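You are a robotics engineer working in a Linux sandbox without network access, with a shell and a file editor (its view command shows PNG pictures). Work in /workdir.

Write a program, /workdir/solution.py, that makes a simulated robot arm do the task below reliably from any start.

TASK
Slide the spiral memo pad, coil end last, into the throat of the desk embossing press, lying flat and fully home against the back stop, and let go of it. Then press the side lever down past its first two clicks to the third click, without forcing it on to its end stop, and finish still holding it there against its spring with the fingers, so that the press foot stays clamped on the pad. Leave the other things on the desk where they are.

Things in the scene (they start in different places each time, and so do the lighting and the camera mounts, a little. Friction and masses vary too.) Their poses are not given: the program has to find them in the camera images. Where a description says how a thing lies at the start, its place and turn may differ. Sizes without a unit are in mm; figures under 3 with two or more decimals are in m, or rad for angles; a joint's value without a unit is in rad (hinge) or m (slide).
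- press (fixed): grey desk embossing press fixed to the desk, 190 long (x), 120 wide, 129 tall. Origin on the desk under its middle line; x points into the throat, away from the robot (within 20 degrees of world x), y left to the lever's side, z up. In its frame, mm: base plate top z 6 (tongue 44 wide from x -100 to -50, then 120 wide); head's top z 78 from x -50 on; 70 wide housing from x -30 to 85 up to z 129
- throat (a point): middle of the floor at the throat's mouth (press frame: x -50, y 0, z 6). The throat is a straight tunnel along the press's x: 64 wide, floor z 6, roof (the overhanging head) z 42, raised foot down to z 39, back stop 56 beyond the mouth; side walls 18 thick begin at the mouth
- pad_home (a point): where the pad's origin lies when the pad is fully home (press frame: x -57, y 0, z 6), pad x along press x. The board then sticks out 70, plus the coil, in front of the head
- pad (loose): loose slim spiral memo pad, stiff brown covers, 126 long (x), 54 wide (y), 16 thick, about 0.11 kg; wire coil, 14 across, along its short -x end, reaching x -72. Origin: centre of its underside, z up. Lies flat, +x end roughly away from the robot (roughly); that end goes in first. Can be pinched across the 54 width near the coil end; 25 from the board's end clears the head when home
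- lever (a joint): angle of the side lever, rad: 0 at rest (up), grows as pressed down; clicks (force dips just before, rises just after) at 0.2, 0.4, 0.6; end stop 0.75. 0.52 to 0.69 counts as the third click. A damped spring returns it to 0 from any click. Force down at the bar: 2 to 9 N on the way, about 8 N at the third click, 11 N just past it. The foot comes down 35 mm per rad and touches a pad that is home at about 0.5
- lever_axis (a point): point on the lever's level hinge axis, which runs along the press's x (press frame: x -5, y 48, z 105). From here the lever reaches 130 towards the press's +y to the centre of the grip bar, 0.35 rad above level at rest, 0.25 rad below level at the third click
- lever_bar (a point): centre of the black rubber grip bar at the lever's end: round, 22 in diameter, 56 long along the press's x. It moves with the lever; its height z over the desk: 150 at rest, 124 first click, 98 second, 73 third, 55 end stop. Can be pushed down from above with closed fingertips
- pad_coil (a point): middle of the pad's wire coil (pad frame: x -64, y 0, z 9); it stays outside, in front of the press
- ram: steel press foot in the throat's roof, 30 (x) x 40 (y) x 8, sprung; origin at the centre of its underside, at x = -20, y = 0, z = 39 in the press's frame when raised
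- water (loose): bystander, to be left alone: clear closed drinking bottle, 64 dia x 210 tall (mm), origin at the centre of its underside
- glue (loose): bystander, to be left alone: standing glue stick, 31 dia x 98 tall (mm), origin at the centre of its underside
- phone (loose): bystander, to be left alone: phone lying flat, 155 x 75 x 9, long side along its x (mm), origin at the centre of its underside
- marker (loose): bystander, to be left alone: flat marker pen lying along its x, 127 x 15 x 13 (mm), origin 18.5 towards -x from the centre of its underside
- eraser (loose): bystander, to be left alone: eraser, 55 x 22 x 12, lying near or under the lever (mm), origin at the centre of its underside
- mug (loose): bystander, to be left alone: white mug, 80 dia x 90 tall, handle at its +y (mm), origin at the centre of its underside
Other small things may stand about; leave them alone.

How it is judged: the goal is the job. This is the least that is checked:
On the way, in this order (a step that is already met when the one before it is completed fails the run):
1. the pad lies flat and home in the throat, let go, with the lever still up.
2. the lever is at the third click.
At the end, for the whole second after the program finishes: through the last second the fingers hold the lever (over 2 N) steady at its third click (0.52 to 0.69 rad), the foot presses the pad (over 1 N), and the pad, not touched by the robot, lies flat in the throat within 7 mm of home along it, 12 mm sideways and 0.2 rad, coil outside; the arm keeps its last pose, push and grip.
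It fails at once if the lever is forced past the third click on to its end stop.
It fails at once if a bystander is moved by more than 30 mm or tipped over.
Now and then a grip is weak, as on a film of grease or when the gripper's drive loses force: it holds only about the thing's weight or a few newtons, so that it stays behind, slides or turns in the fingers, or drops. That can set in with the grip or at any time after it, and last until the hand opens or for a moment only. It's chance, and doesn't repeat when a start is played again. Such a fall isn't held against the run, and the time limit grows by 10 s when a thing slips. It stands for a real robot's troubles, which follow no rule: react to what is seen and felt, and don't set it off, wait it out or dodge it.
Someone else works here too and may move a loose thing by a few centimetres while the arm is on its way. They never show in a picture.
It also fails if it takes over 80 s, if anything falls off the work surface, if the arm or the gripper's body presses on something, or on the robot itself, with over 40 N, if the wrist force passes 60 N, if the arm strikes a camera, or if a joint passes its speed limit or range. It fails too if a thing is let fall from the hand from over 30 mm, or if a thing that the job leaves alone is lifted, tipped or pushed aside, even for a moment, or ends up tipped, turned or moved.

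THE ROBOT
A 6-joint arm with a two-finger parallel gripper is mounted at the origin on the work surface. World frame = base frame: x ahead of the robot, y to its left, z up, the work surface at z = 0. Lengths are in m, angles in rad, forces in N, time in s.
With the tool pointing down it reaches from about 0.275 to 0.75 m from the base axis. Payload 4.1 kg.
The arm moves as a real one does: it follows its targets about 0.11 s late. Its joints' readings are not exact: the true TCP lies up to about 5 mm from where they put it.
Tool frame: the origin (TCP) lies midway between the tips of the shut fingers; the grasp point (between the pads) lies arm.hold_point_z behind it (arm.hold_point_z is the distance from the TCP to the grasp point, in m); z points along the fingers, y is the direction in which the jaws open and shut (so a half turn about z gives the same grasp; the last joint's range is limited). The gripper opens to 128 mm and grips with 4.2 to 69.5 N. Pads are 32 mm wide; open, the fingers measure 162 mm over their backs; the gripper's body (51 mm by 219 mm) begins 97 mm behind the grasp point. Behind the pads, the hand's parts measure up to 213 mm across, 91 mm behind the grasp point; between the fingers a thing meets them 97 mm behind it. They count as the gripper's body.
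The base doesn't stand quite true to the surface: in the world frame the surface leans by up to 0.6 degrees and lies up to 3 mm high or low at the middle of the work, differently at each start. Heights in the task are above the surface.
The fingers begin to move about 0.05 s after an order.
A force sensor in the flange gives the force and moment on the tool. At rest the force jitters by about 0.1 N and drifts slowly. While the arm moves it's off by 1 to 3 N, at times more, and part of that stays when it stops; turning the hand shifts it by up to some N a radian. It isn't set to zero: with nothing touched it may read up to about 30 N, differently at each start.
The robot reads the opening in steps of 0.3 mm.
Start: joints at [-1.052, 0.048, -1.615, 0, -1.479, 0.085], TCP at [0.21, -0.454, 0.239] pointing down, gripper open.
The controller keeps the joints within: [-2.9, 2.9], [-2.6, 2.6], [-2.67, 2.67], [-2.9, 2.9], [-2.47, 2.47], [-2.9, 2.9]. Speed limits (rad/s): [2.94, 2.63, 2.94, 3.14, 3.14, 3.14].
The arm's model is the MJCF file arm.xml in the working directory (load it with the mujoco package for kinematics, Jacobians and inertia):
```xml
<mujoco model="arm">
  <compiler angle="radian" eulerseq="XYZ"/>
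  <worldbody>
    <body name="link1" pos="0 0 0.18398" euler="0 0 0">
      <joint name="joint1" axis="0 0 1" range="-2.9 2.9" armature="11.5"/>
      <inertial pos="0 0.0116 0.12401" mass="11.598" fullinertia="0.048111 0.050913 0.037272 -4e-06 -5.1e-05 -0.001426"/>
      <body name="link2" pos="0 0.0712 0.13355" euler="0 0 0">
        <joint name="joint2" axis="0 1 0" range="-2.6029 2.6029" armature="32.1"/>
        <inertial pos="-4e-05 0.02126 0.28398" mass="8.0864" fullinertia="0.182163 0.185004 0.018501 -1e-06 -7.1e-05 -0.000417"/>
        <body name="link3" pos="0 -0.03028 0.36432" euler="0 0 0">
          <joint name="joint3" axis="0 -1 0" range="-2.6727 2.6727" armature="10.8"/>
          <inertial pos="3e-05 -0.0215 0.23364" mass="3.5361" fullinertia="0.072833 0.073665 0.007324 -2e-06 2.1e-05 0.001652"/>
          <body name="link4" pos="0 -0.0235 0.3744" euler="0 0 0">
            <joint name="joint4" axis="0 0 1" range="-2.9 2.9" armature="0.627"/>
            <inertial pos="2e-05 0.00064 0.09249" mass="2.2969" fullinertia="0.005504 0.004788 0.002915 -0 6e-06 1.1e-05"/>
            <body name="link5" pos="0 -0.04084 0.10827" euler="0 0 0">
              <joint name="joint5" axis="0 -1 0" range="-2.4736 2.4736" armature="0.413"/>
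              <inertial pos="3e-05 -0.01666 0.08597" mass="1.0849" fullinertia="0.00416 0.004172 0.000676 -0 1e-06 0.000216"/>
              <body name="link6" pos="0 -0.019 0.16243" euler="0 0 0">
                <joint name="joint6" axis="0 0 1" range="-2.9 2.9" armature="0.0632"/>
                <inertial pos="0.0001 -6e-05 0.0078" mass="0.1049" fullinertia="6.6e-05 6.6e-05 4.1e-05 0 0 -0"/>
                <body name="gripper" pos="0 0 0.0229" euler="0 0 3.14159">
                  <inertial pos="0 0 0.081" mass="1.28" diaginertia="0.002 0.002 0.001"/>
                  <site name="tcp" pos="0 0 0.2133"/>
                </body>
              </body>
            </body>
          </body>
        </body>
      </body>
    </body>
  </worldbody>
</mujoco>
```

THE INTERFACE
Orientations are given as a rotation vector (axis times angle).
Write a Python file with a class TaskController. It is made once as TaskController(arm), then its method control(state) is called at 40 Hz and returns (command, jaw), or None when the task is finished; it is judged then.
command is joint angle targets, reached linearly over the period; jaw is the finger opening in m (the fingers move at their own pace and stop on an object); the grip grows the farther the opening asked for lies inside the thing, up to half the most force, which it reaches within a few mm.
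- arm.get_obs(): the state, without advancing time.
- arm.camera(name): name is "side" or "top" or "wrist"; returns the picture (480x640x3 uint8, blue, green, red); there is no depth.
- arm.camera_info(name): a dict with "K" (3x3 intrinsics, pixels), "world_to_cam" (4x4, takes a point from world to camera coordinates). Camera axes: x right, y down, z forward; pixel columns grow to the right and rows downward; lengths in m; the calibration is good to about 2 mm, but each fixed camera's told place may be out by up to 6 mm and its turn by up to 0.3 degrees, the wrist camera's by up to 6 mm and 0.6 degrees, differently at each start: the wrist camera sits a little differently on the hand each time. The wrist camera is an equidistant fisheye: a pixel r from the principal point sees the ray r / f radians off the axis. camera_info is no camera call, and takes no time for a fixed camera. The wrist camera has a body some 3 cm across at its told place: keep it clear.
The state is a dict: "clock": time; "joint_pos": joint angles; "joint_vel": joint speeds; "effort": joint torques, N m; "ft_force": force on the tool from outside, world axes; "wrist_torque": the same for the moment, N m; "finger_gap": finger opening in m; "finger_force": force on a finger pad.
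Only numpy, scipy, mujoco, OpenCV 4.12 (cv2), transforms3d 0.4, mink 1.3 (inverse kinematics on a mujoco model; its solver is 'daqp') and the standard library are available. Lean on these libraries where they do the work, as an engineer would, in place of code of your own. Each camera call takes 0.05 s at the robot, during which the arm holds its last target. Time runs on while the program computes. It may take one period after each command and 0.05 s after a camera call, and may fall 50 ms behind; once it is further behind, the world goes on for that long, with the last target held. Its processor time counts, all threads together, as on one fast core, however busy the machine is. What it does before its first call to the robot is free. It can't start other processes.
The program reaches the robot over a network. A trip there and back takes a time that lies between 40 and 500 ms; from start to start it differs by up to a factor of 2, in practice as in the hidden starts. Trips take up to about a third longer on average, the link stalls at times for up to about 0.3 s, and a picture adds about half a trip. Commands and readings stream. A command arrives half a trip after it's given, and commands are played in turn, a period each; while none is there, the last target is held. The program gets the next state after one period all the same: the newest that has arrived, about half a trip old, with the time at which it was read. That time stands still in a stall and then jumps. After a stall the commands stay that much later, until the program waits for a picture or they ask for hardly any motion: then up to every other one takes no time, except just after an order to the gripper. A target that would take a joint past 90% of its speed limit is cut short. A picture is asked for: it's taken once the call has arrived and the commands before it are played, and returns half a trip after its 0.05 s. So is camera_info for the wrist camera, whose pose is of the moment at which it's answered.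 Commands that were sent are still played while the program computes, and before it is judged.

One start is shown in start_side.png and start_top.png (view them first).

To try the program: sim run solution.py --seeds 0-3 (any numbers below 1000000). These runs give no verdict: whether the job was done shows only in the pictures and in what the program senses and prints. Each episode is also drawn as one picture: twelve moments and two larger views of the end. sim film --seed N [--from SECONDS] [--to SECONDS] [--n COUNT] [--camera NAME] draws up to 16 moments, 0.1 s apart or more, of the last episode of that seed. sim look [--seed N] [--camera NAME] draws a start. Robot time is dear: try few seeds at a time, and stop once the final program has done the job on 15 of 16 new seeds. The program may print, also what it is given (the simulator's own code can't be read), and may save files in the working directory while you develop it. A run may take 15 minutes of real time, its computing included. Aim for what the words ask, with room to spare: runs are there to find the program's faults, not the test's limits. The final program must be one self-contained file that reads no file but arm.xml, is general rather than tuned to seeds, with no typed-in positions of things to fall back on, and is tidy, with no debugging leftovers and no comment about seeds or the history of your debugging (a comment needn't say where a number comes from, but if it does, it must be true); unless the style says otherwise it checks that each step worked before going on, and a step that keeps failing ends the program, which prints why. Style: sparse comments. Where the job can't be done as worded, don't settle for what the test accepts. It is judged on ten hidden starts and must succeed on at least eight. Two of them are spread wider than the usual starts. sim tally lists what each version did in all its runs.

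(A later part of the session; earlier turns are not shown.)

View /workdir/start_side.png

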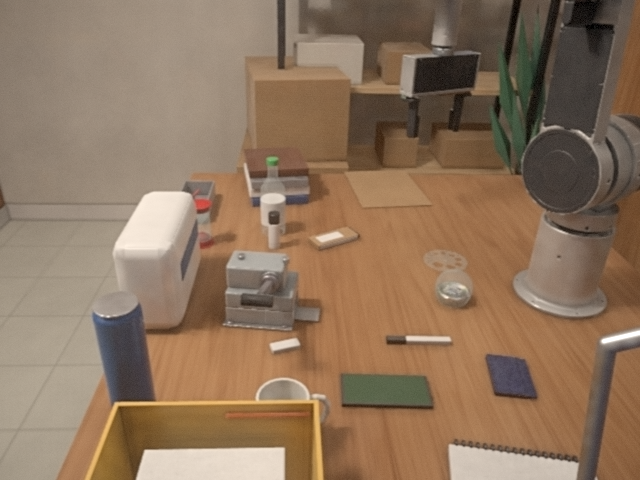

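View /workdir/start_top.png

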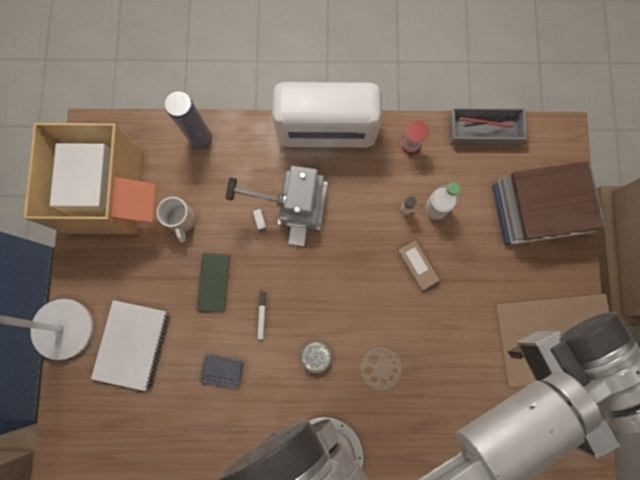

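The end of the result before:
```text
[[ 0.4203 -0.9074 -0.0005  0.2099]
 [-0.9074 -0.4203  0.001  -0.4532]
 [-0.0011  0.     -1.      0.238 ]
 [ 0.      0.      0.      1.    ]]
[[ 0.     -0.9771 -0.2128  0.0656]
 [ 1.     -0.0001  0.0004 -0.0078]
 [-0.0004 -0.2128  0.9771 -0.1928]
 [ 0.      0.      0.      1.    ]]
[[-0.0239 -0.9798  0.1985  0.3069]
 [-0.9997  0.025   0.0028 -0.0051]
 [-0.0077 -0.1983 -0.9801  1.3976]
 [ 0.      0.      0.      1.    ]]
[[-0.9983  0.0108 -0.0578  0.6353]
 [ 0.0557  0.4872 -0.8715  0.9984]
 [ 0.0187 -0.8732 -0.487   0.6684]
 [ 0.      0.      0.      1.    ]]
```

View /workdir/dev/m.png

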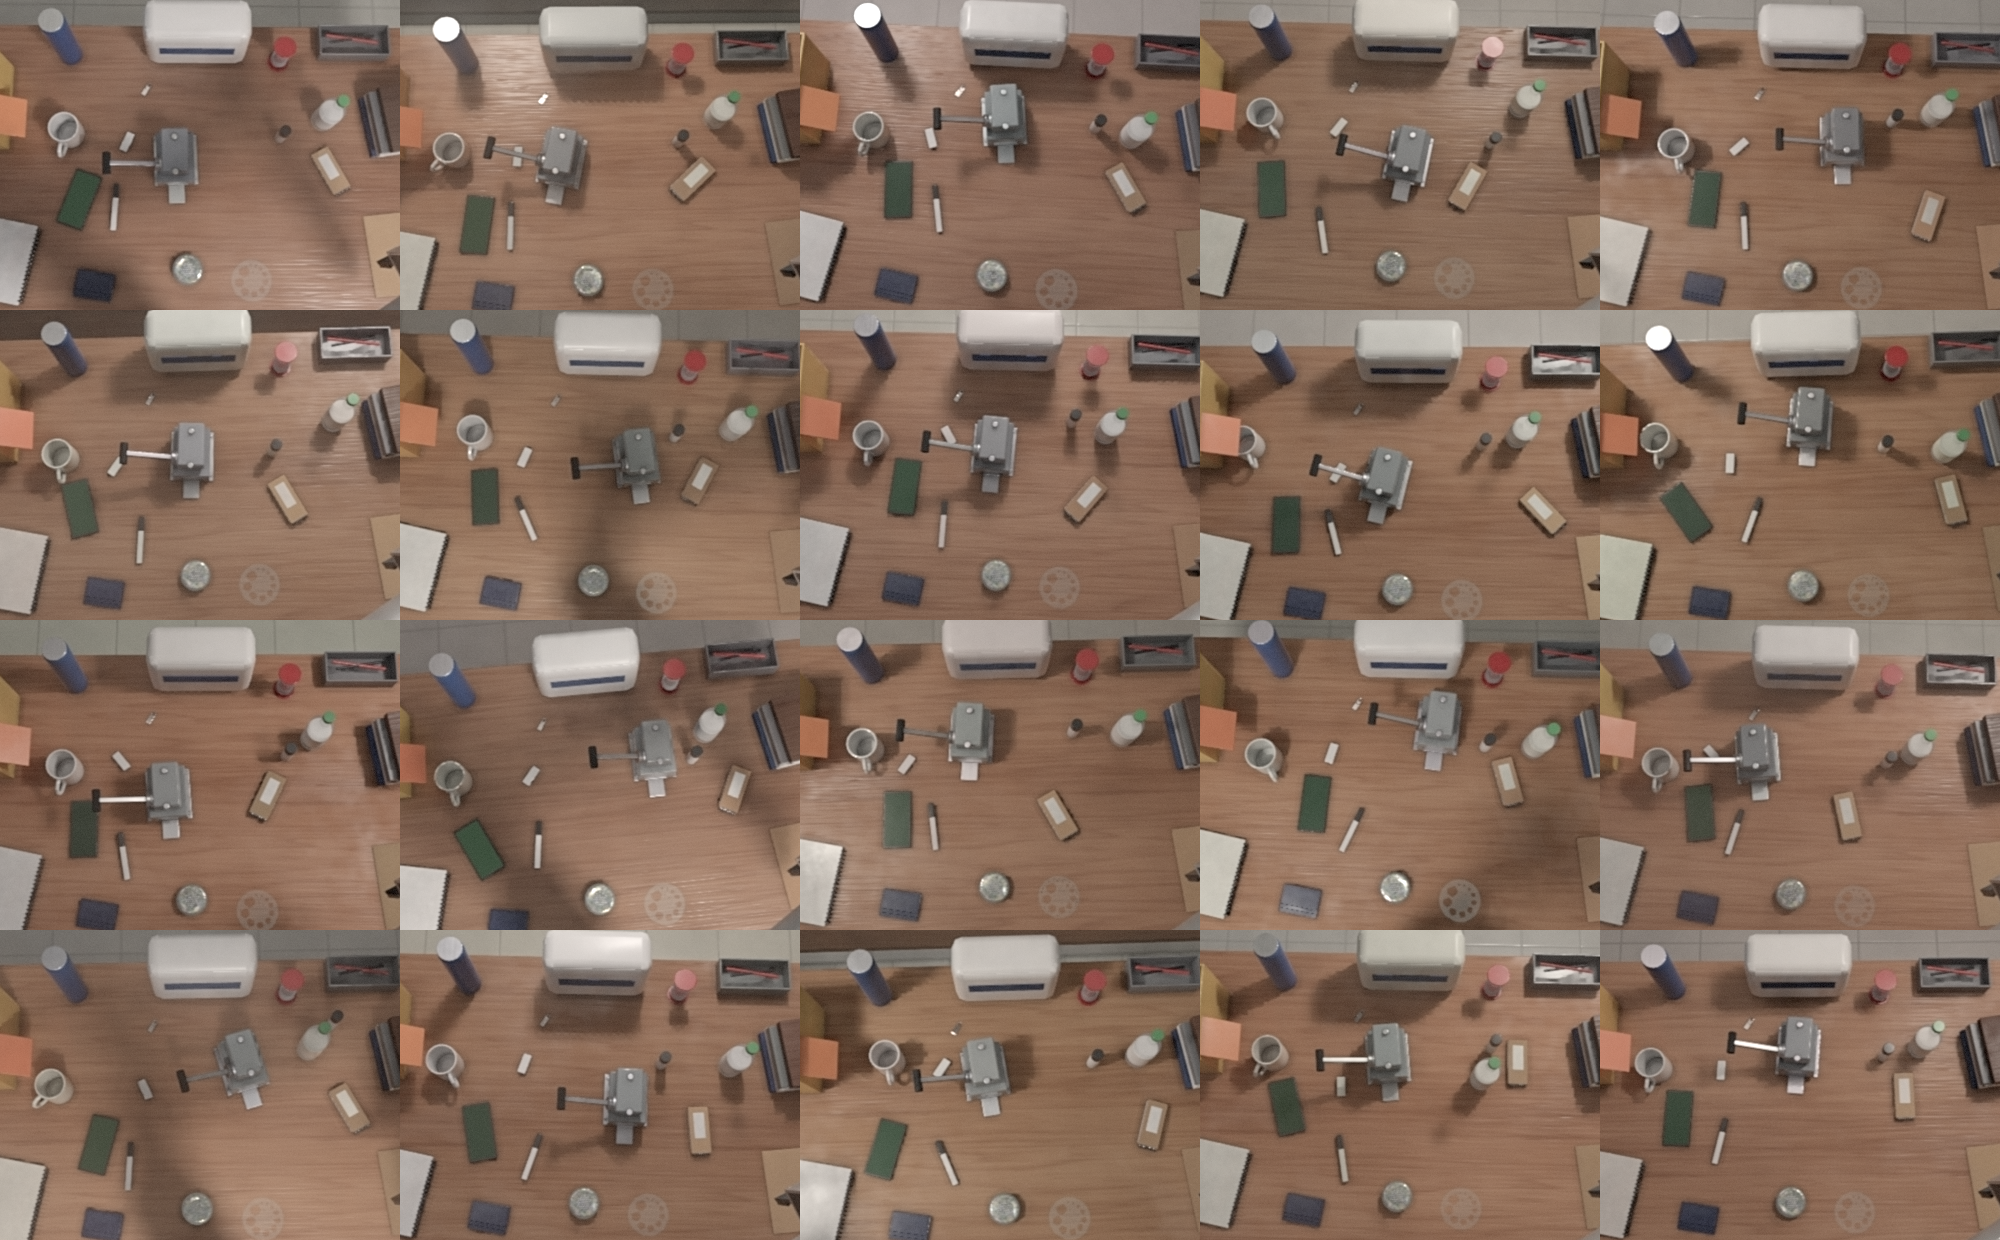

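```bash
cd /workdir; python -c "
import cv2,numpy as np,pickle
d=pickle.load(open('data/p0_0.pkl','rb'))
im,ci=d['top'];T=np.linalg.inv(ci['world_to_cam'])
def bp(u,v,z):
    r=T[:3,:3]@np.linalg.solve(ci['K'],[u,v,1]);return (T[:3,3]+r*(z-T[2,3])/r[2]).round(3)
print('tongue',bp(348,255,.006),'bar',bp(291,194,.15),'pad',bp(404,283,.016),'weight',bp(322,365,.03),'cap',bp(447,199,.21),'box',bp(325,153,0),'flask',bp(200,152,0),bp(180,115,.25))
cv2.imwrite('dev/m.png',np.hstack([cv2.resize(im[150:330,260:480],None,fx=4,fy=4,interpolation=cv2.INTER_CUBIC),cv2.resize(d['side'][0][150:330,180:400],None,fx=4,fy=4,interpolation=cv2.INTER_CUBIC)]))
"
```

View /workdir/dev/m.png

```text
tongue [ 0.549 -0.053  0.006] bar [0.684 0.091 0.15 ] pad [ 0.467 -0.201  0.016] weight [0.258 0.024 0.03 ] cap [ 0.644 -0.287  0.21 ] box [0.85  0.004 0.   ] flask [0.862 0.364 0.   ] [0.858 0.348 0.25 ]
```

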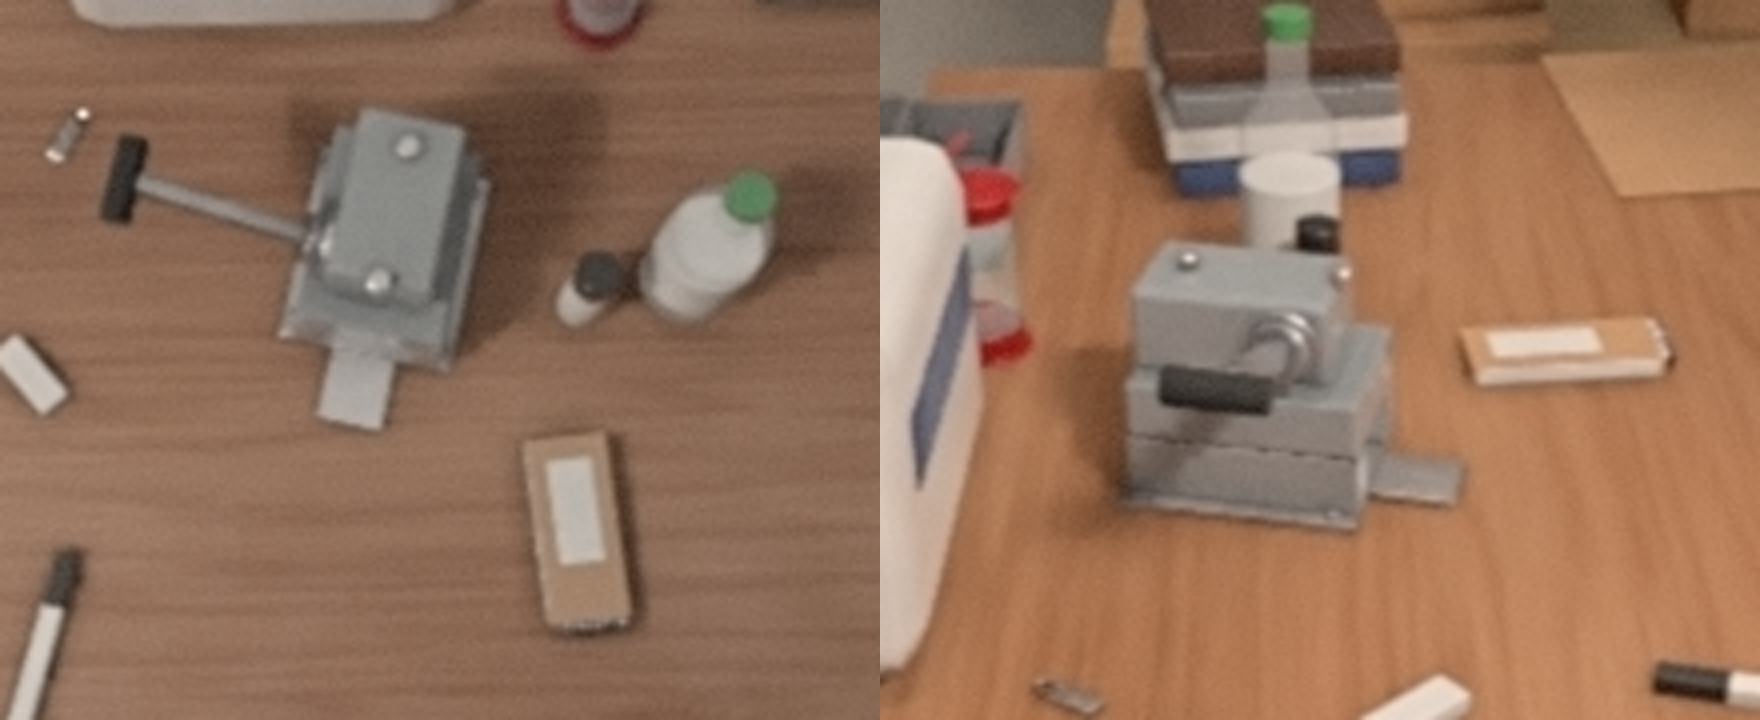

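```bash
cd /workdir; cat > dev/base.py <<'E'
import numpy as np, mujoco, mink, pickle, cv2, time
from scipy.spatial.transform import Rotation as Rot, Slerp
def tool(x,y,z,yaw,pitch=0):
    T=np.eye(4);T[:3,:3]=Rot.from_euler('ZYX',[yaw,pitch,np.pi]).as_matrix();T[:3,3]=x,y,z;return T
class Base:
    def __init__(s,arm):
        s.arm=arm;s.m=mujoco.MjModel.from_xml_path('arm.xml');s.d=mujoco.MjData(s.m)
        s.cfg=mink.Configuration(s.m);s.task=mink.FrameTask('tcp','site',1.,.3)
        s.st=arm.get_obs();s.q=s.st['joint_pos'].copy();s.T=s.fk(s.q);s.jaw=.128;s.g=s.run();s.shots=[]
    def fk(s,q):
        s.d.qpos[:]=q;mujoco.mj_kinematics(s.m,s.d);T=np.eye(4);T[:3,:3]=s.d.site_xmat[0].reshape(3,3);T[:3,3]=s.d.site_xpos[0];return T
    def ik(s,T):
        s.cfg.update(s.q);s.task.set_target(mink.SE3.from_matrix(T))
        for i in range(2): s.cfg.integrate_inplace(mink.solve_ik(s.cfg,[s.task],1.,'daqp',1e-8),1.)
        return s.cfg.q.copy()
    def move(s,T,dur):
        A=s.T;sl=Slerp([0,1],Rot.from_matrix([A[:3,:3],T[:3,:3]]));n=int(dur*40)
        for i in range(1,n+1):
            u=i/n;u=u**3*(10-15*u+6*u*u);P=np.eye(4);P[:3,:3]=sl(u).as_matrix();P[:3,3]=A[:3,3]*(1-u)+T[:3,3]*u
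            s.T=P;s.q=s.ik(P);yield
    def wait(s,t):
        for i in range(int(t*40)):yield
    def snap(s,n='wrist'):
        yield from s.wait(.3)
        im=s.arm.camera(n);ci=s.arm.camera_info(n);st=s.arm.get_obs()
        s.shots.append(dict(n=n,im=im,ci=ci,st=st,T=s.fk(st['joint_pos']),cmd=s.T))
    def control(s,st):
        s.st=st
        try: next(s.g)
        except StopIteration: return None
        return s.q,s.jaw
E
(cat dev/base.py; cat <<'E'
class TaskController(Base):
    def run(s):
        yield from s.snap('top');yield from s.snap('side');yield from s.snap()
        for p,d in [((.43,-.2,.26,0),2),((.43,-.2,.06,.05),1.2),((.43,-.2,.12,0),.8),((.44,-.03,.12,-.22),1.2),((.53,-.05,.2,-.22),1.2),((.56,.08,.2,-.22),1.2),((.44,-.03,.12,-.22),1.2),((.46,-.033,.025,-.22),1.)]:
            t=time.process_time()
            yield from s.move(tool(*p),d);print((time.process_time()-t)/d/40);yield from s.snap()
        for j in (.08,.054,0):
            s.jaw=j
            for i in range(24):
                yield
                if i%3==0:print(round(s.st['finger_gap'],4),end=' ')
            yield from s.snap()
        yield from s.snap('side')
        yield from s.move(tool(.46,-.033,.012,-.22),.5);yield from s.wait(.5)
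        f0=s.st['ft_force']
        for i in range(250):
            s.T=s.T.copy();s.T[2,3]-=.0001;s.q=s.ik(s.T);yield
            f=s.st['ft_force']-f0
            if i%10==0 or f[2]>1:print(round(s.st['clock'],3),round(s.T[2,3],4),s.fk(s.st['joint_pos'])[:3,3].round(4),f.round(1))
            if f[2]>4:break
        for i in range(16):
            yield;print(round(s.st['clock'],3),round(s.T[2,3],4),s.fk(s.st['joint_pos'])[:3,3].round(4),(s.st['ft_force']-f0).round(1))
        yield from s.snap()
        yield from s.move(tool(.46,-.033,.03,-.22),.5)
        pickle.dump(s.shots,open('/workdir/data/p1.pkl','wb'))
E
) > dev/probe1.py; sim run dev/probe1.py --seeds 0
python -c "
import cv2,numpy as np,pickle
np.set_printoptions(precision=4,suppress=True)
S=pickle.load(open('data/p1.pkl','rb'))
for s in S:
  if s['n']=='wrist':print((np.linalg.inv(s['T'])@np.linalg.inv(s['ci']['world_to_cam']))[:3,3],s['T'][:3,3]-s['cmd'][:3,3],s['st']['ft_force'],s['st']['wrist_torque'])
ims=[s['im'] for s in S[3:]];del ims[6]
cv2.imwrite('dev/m.png',np.vstack([np.hstack(ims[i*3:i*3+3]) for i in range(4)]))"
```

View /workdir/dev/m.png

```text
seed 0: ran (27.08 s)
  peaks (forces smoothed over 0.04 s; joint_speed as a share of its limit): {'wrist_N': 21.62, 'joint_speed': 0.29}
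  printed:
    0.0004289671749999998
    0.0004729550416666661
    0.000453089281250001
    0.00047239477083333337
    0.00038674549999999944
    0.0004125661458333335
    0.0004382617708333335
    0.0004293660249999998
    0.128 0.128 0.1277 0.118 0.1034 0.0878 0.0817 0.0804 0.0801 0.0801 0.0796 0.0699 0.0581 0.0548 0.0543 0.054 0.054 0.054 0.0538 0.044 0.0294 0.0136 0.0031 0.0005 21.775 0.0119 [ 0.4601 -0.0331  0.0122] [ 0.1 -0.6  0.1]
    22.025 0.0109 [ 0.4603 -0.0331  0.0122] [-0.  -0.6  0.3]
    22.275 0.0099 [ 0.4606 -0.0331  0.0114] [-0.6 -0.8  0.3]
    22.525 0.0089 [ 0.4602 -0.0331  0.0099] [ 0.  -0.7  0.4]
    22.775 0.0079 [ 0.4601 -0.0331  0.0088] [ 0.1 -1.2  0.1]
    23.025 0.0069 [ 0.46   -0.0331  0.0078] [-0.3 -1.2  0.8]
    23.05 0.0068 [ 0.46   -0.0331  0.0077] [-0.5 -1.5  1.2]
    23.075 0.0067 [ 0.46   -0.0331  0.0076] [-0.  -1.8  1.2]
    23.125 0.0065 [ 0.46   -0.0331  0.0074] [-0.3 -1.5  1.2]
    23.275 0.0059 [ 0.46   -0.0331  0.0068] [-0.5 -0.9  0.4]
    23.525 0.0049 [ 0.46   -0.0331  0.0058] [-0.3 -0.7  0.7]
    23.7 0.0042 [ 0.46   -0.0331  0.0051] [-0.7 -1.5  1.2]
    23.775 0.0039 [ 0.46   -0.0331  0.0048] [-0.4 -1.3  0.9]
    23.875 0.0035 [ 0.46   -0.0331  0.0044] [-0.3 -1.5  1.3]
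    24.025 0.0029 [ 0.46   -0.0331  0.0038] [-0.3 -0.9  0.1]
    24.1 0.0026 [ 0.46   -0.0331  0.0035] [-0.2 -1.2  2.8]
    24.125 0.0025 [ 0.46   -0.0331  0.0034] [-1.4 -1.   9.5]
    24.15 0.0025 [ 0.46   -0.0331  0.0034] [-2.  -0.7 13.8]
    24.175 0.0025 [ 0.46   -0.0331  0.0034] [-2.4 -0.4 15.3]
    24.2 0.0025 [ 0.46   -0.0331  0.0034] [-2.1 -0.6 15.6]
    24.225 0.0025 [ 0.46   -0.0331  0.0034] [-2.2 -0.5 15.9]
    24.25 0.0025 [ 0.46   -0.0331  0.0034] [-2.9 -0.5 16.5]
    24.275 0.0025 [ 0.46   -0.0331  0.0034] [-3.3 -0.6 17.5]
    24.3 0.0025 [ 0.46   -0.0331  0.0034] [-3.5 -0.6 19.4]
    24.325 0.0025 [ 0.46   -0.0331  0.0034] [-3.8 -0.5 21.4]
    24.35 0.0025 [ 0.46   -0.0331  0.0034] [-4.  -0.4 21.7]
    24.375 0.0025 [ 0.46   -0.0331  0.0034] [-4.6 -0.5 21.5]
    24.4 0.0025 [ 0.46   -0.0331  0.0034] [-4.6 -0.6 21.2]
    24.425 0.0025 [ 0.46   -0.0331  0.0034] [-4.5 -0.6 21.4]
    24.45 0.0025 [ 0.46   -0.0331  0.0034] [-4.5 -0.6 21.1]
    24.475 0.0025 [ 0.46   -0.0331  0.0034] [-4.8 -0.5 21.3]
    24.5 0.0025 [ 0.46   -0.0331  0.0034] [-4.6 -0.7 21.3]
    24.525 0.0025 [ 0.46   -0.0331  0.0034] [-4.6 -0.5 21.3]
seed 0 drawn, picture: /workdir/pics/film_2_0.png
1 run
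[ 0.0656 -0.0078 -0.1928] [-0.  0. -0.] [ 3.2071  5.6656 -9.4771] [ 0.1804 -0.0203  0.045 ]
[ 0.0656 -0.0078 -0.1928] [-0.0002 -0.0003  0.0002] [ -1.8931   3.6397 -10.1804] [0.0371 0.0996 0.0377]
[ 0.0656 -0.0078 -0.1928] [ 0.0008 -0.0002  0.001 ] [ -2.3519   4.7821 -10.3232] [0.0571 0.1111 0.0289]
[ 0.0656 -0.0078 -0.1928] [-0.0005  0.0002 -0.0009] [ -1.5912   3.9844 -10.3601] [0.0336 0.0733 0.0296]
[ 0.0656 -0.0078 -0.1928] [-0.0003 -0.0006 -0.0001] [-1.5895  4.4782 -9.6055] [0.0674 0.1006 0.0352]
[ 0.0656 -0.0078 -0.1928] [-0.0002  0.0001  0.0003] [ -1.8042   5.0261 -10.641 ] [0.0681 0.1038 0.038 ]
[ 0.0656 -0.0078 -0.1928] [-0.0001 -0.0001  0.0002] [-0.9056  4.8918 -9.9575] [0.0889 0.0738 0.0299]
[ 0.0656 -0.0078 -0.1928] [ 0.0002  0.0001 -0.0002] [ -1.4734   4.2749 -10.2057] [0.0653 0.0831 0.0311]
[ 0.0656 -0.0078 -0.1928] [0.0004 0.0001 0.0007] [-1.3285  5.1401 -9.8467] [0.0788 0.0871 0.0406]
[ 0.0656 -0.0078 -0.1928] [-0. -0. -0.] [ -1.7913   5.1767 -10.1042] [0.0854 0.1012 0.0382]
[ 0.0656 -0.0078 -0.1928] [-0.     -0.0001 -0.    ] [ -1.6501   4.9772 -10.0776] [0.0863 0.0946 0.0346]
[ 0.0656 -0.0078 -0.1928] [-0.     -0.0001 -0.    ] [ -1.361    5.0964 -10.1047] [0.0981 0.0939 0.0331]
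[ 0.0656 -0.0078 -0.1928] [ 0.     -0.0001  0.0009] [-5.8825  5.4591 10.7632] [0.5694 1.1481 0.098 ]
```

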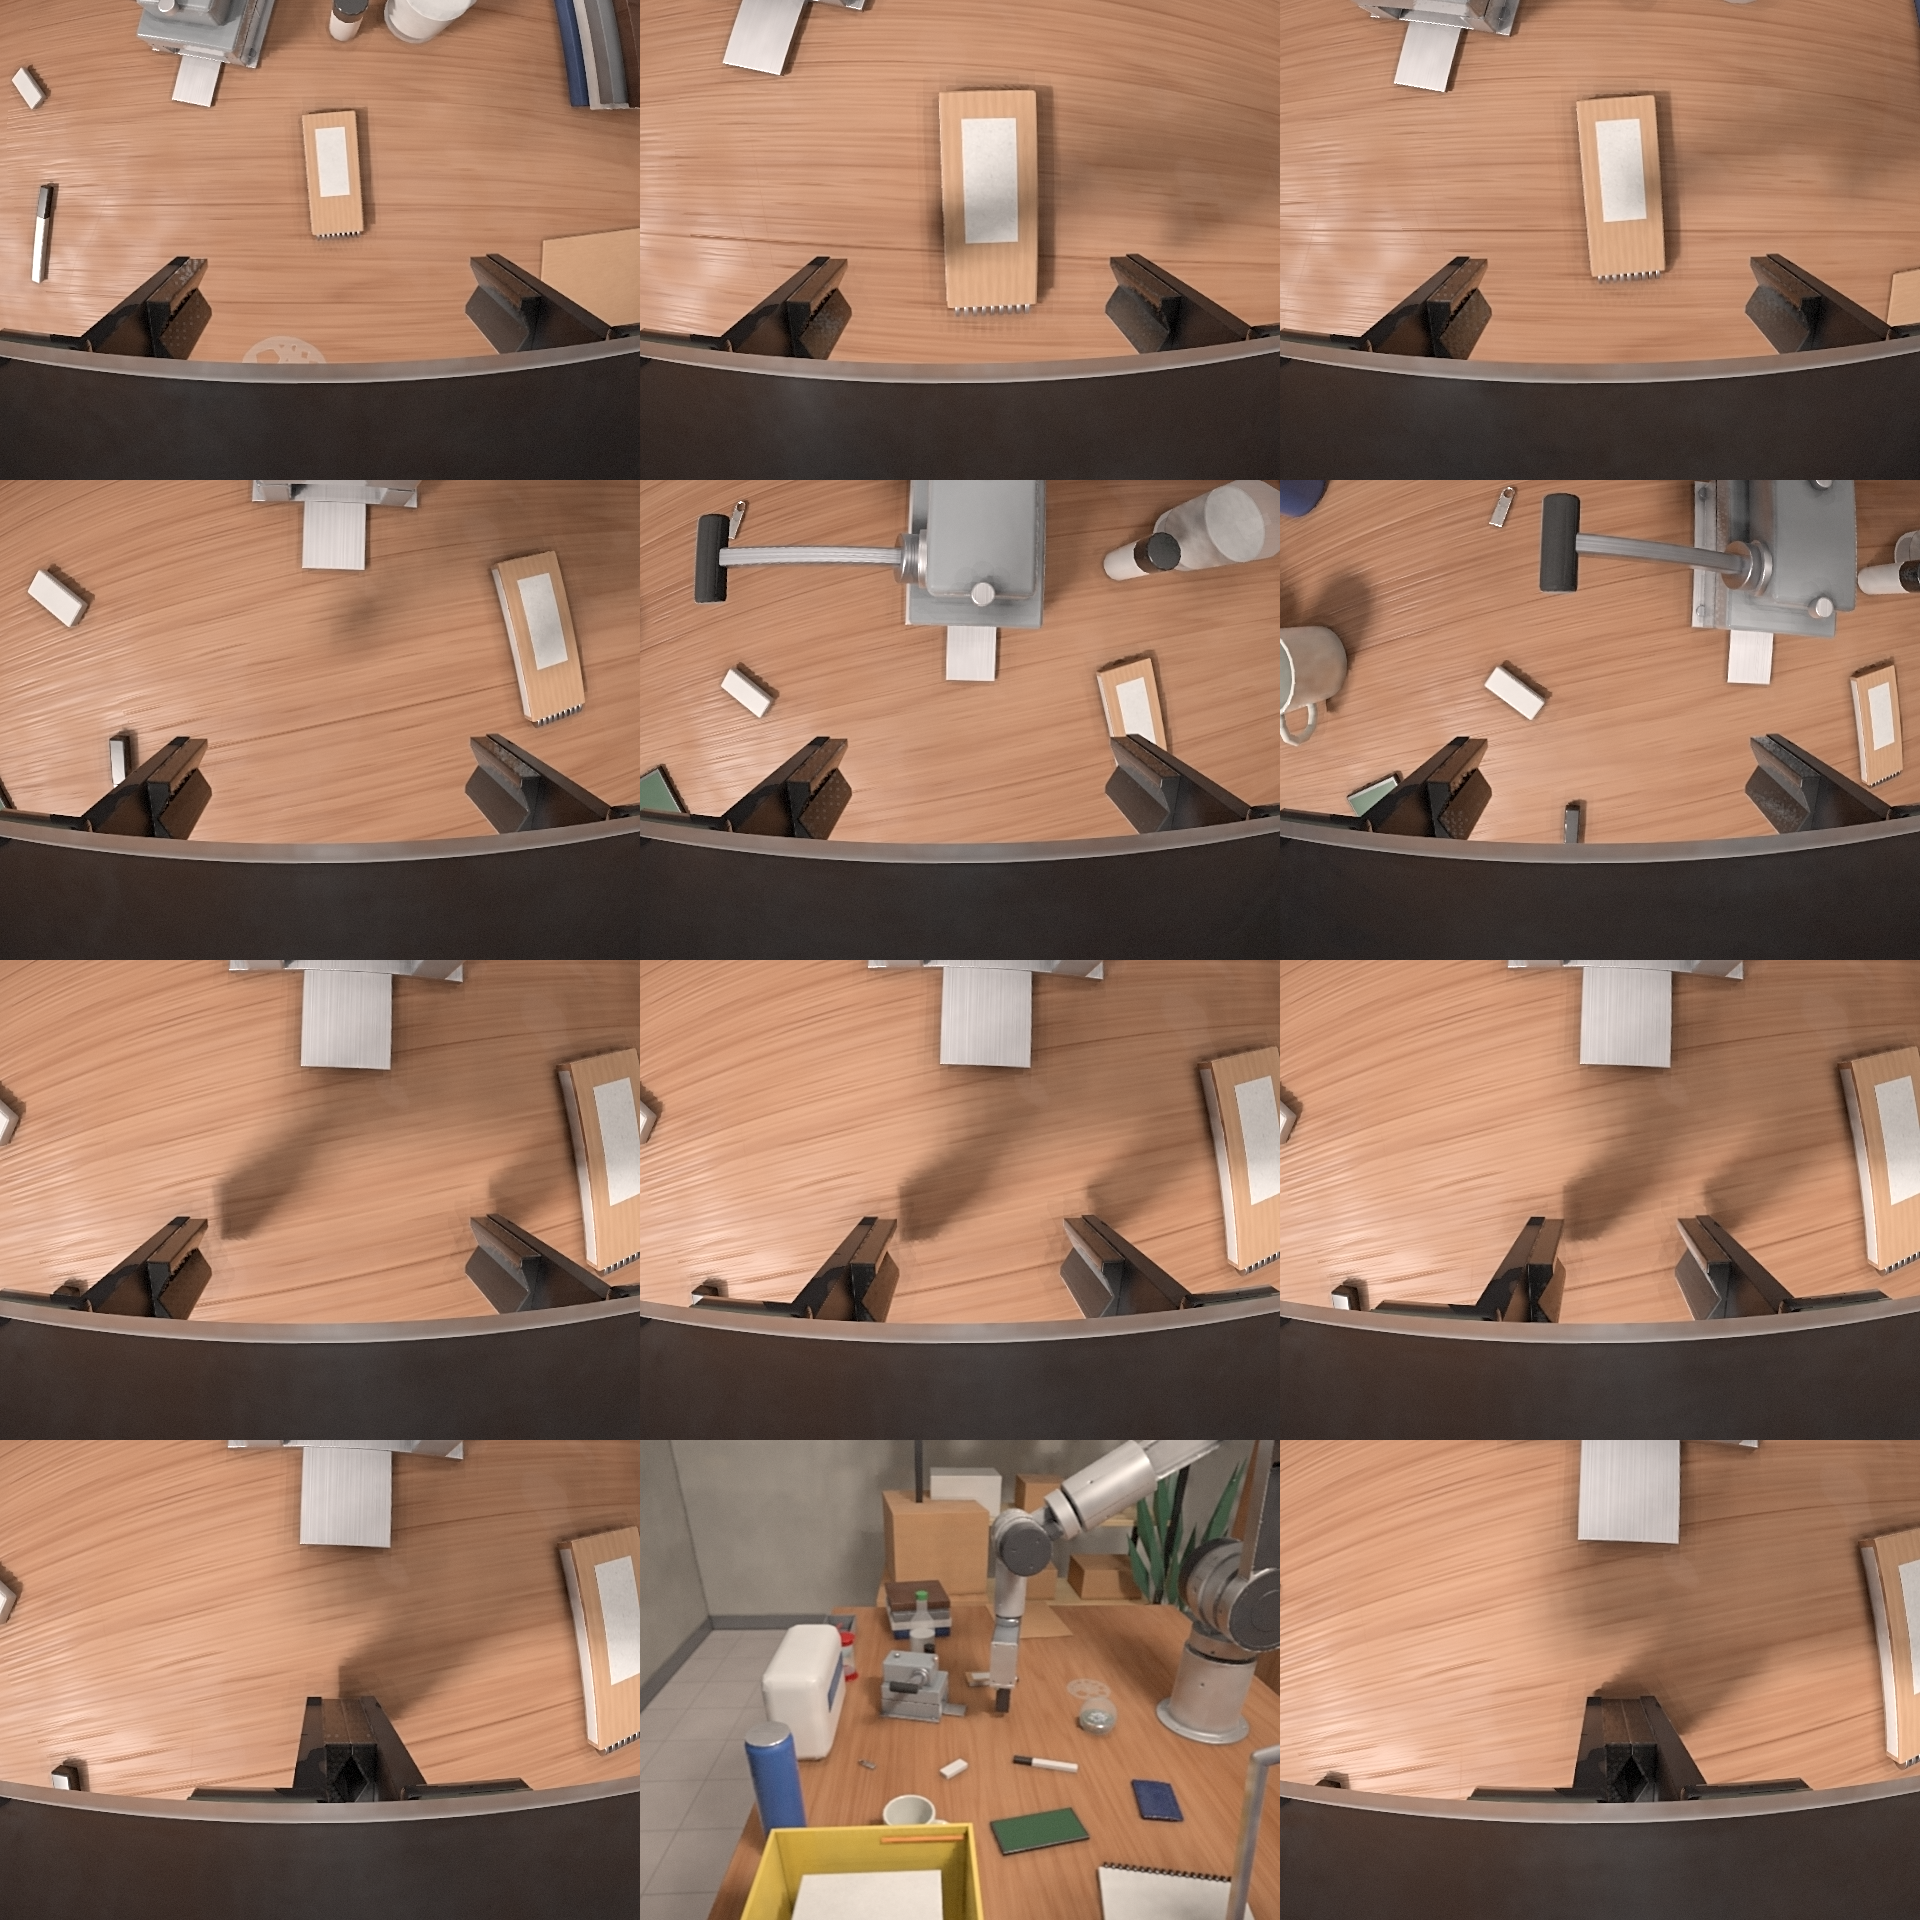

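```bash
cd /workdir; python -c "
import cv2,numpy as np,pickle
S=pickle.load(open('data/p1.pkl','rb'))
z=lambda im,x,y,w,h,f:cv2.resize(im[y:y+h,x:x+w],None,fx=f,fy=f,interpolation=cv2.INTER_CUBIC)
def g(im):
    f=im.astype(np.float32);return cv2.cvtColor(np.clip((f[...,0]-.57*f[...,2])*2+60,0,255).astype(np.uint8),8)
a=np.hstack([z(S[7]['im'],40,0,400,220,2.5),z(S[8]['im'],220,0,400,220,2.5)])
b=np.hstack([z(S[3]['im'],120,240,100,110,5),z(S[3]['im'],450,240,100,110,5),z(S[3]['im'],100,0,200,110,5)])
c=np.hstack([z(g(S[7]['im']),40,0,400,220,2.5),z(g(S[4]['im']),120,80,400,220,2.5)])
cv2.imwrite('dev/m.png',np.vstack([a,b,c]))"
```

View /workdir/dev/m.png

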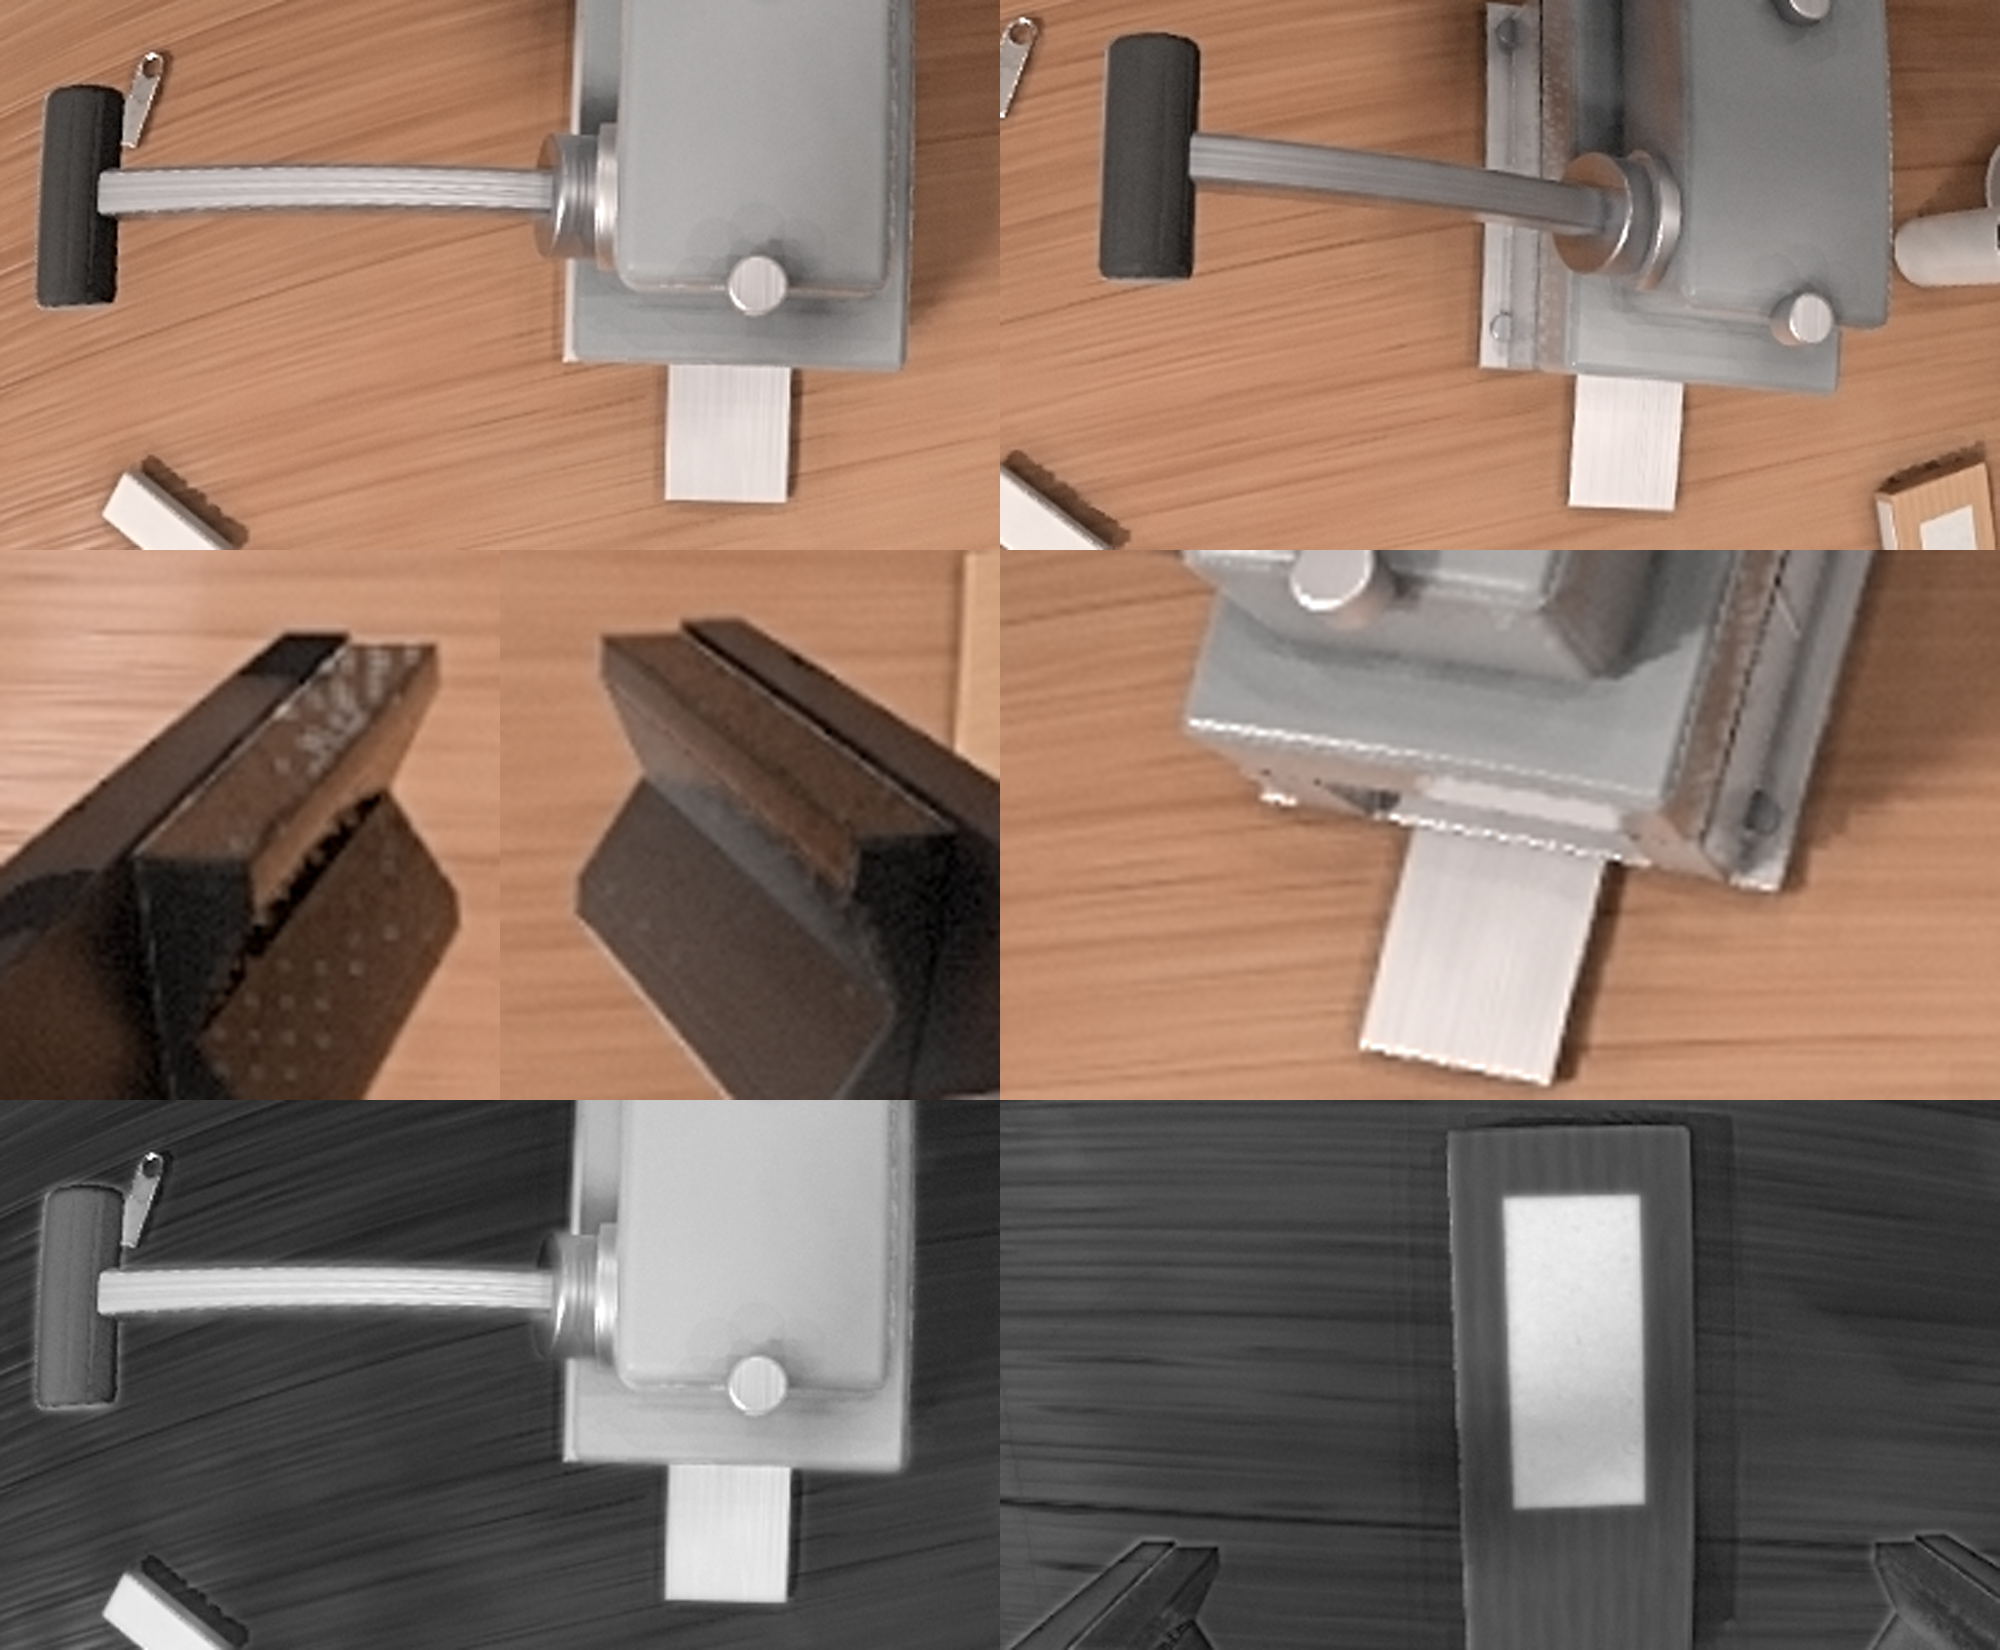

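```bash
cd /workdir; cat > dev/meas.py <<'E'
import cv2,numpy as np,pickle
from scipy.optimize import least_squares
from scipy.spatial.transform import Rotation as Rot
np.set_printoptions(precision=4,suppress=True)
S=pickle.load(open('data/p1.pkl','rb'))
def proj(K,W,P):
    c=np.atleast_2d(P)@W[:3,:3].T+W[:3,3];r=np.hypot(c[:,0],c[:,1]);return c[:,:2]*(np.arctan2(r,c[:,2])/r*K[0,0])[:,None]+K[:2,2]
s=S[3];K=s['ci']['K'];C=s['ci']['world_to_cam']@s['T']
P=np.array([[.016,-.064,0],[.016,.064,0],[.016,-.0725,0],[.016,.0725,0],[-.016,-.064,0],[-.016,.064,0],[.016,-.064,-.04],[.016,.064,-.04],[.016,-.081,0],[.016,.081,0]])
print(proj(K,C,P), s['st']['finger_gap'])
L=lambda x,y:(120+(x+.5)/5-.5,240+(y-550+.5)/5-.5); R=lambda x,y:(450+(x-500+.5)/5-.5,240+(y-550+.5)/5-.5)
print(np.array([L(437,645),R(602,634),L(350,645),R(688,632),L(460,925),R(577,912),L(247,855),R(862,836),L(284,632),R(745,620)]))
def bp(s,uv,z):
    T=np.linalg.inv(s['ci']['world_to_cam']);d=(np.array(uv)-K[:2,2])/K[0,0];t=np.linalg.norm(d);r=T[:3,:3]@np.r_[d/t*np.sin(t),np.cos(t)];return T[:3,3]+r*(z-T[2,3])/r[2]
for X,Y in [(1504,1197),(1641,1194),(1645,1503),(1514,1508),(1449,1132),(1689,1127)]:
    print(bp(S[4],(120+(X-999.5)/2.5-.5,80+(Y-1099.5)/2.5-.5),.0194))
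ims=[]
for i in (3,4,5,6,9):
    gx,gy=np.meshgrid(np.arange(.55,.39,-.0002),np.arange(-.16,-.24,-.0002),indexing='ij')
    uv=proj(K,S[i]['ci']['world_to_cam'],np.c_[gx.ravel(),gy.ravel(),np.full(gx.size,.0194)]).reshape(*gx.shape,2).astype(np.float32)
    ims.append(cv2.remap(S[i]['im'],uv,None,cv2.INTER_CUBIC))
cv2.imwrite('dev/m.png',np.hstack(ims))
E
python dev/meas.py
```

View /workdir/dev/m.png

```text
[[201.6743 246.6226]
 [464.2253 246.367 ]
 [185.1534 246.5017]
 [479.9678 246.2206]
 [206.5156 307.987 ]
 [458.3244 306.8835]
 [175.5587 271.6385]
 [495.8193 270.702 ]
 [169.0415 246.3677]
 [495.251  246.0637]] 0.128
[[207.  258.6]
 [470.  256.4]
 [189.6 258.6]
 [487.2 256. ]
 [211.6 314.6]
 [465.  312. ]
 [169.  300.6]
 [522.  296.8]
 [176.4 256. ]
 [498.6 253.6]]
[ 0.5084 -0.1904  0.0194]
[ 0.511  -0.2206  0.0194]
[ 0.441  -0.2263  0.0194]
[ 0.4384 -0.1963  0.0194]
[ 0.5224 -0.1776  0.0194]
[ 0.527  -0.2306  0.0194]
```

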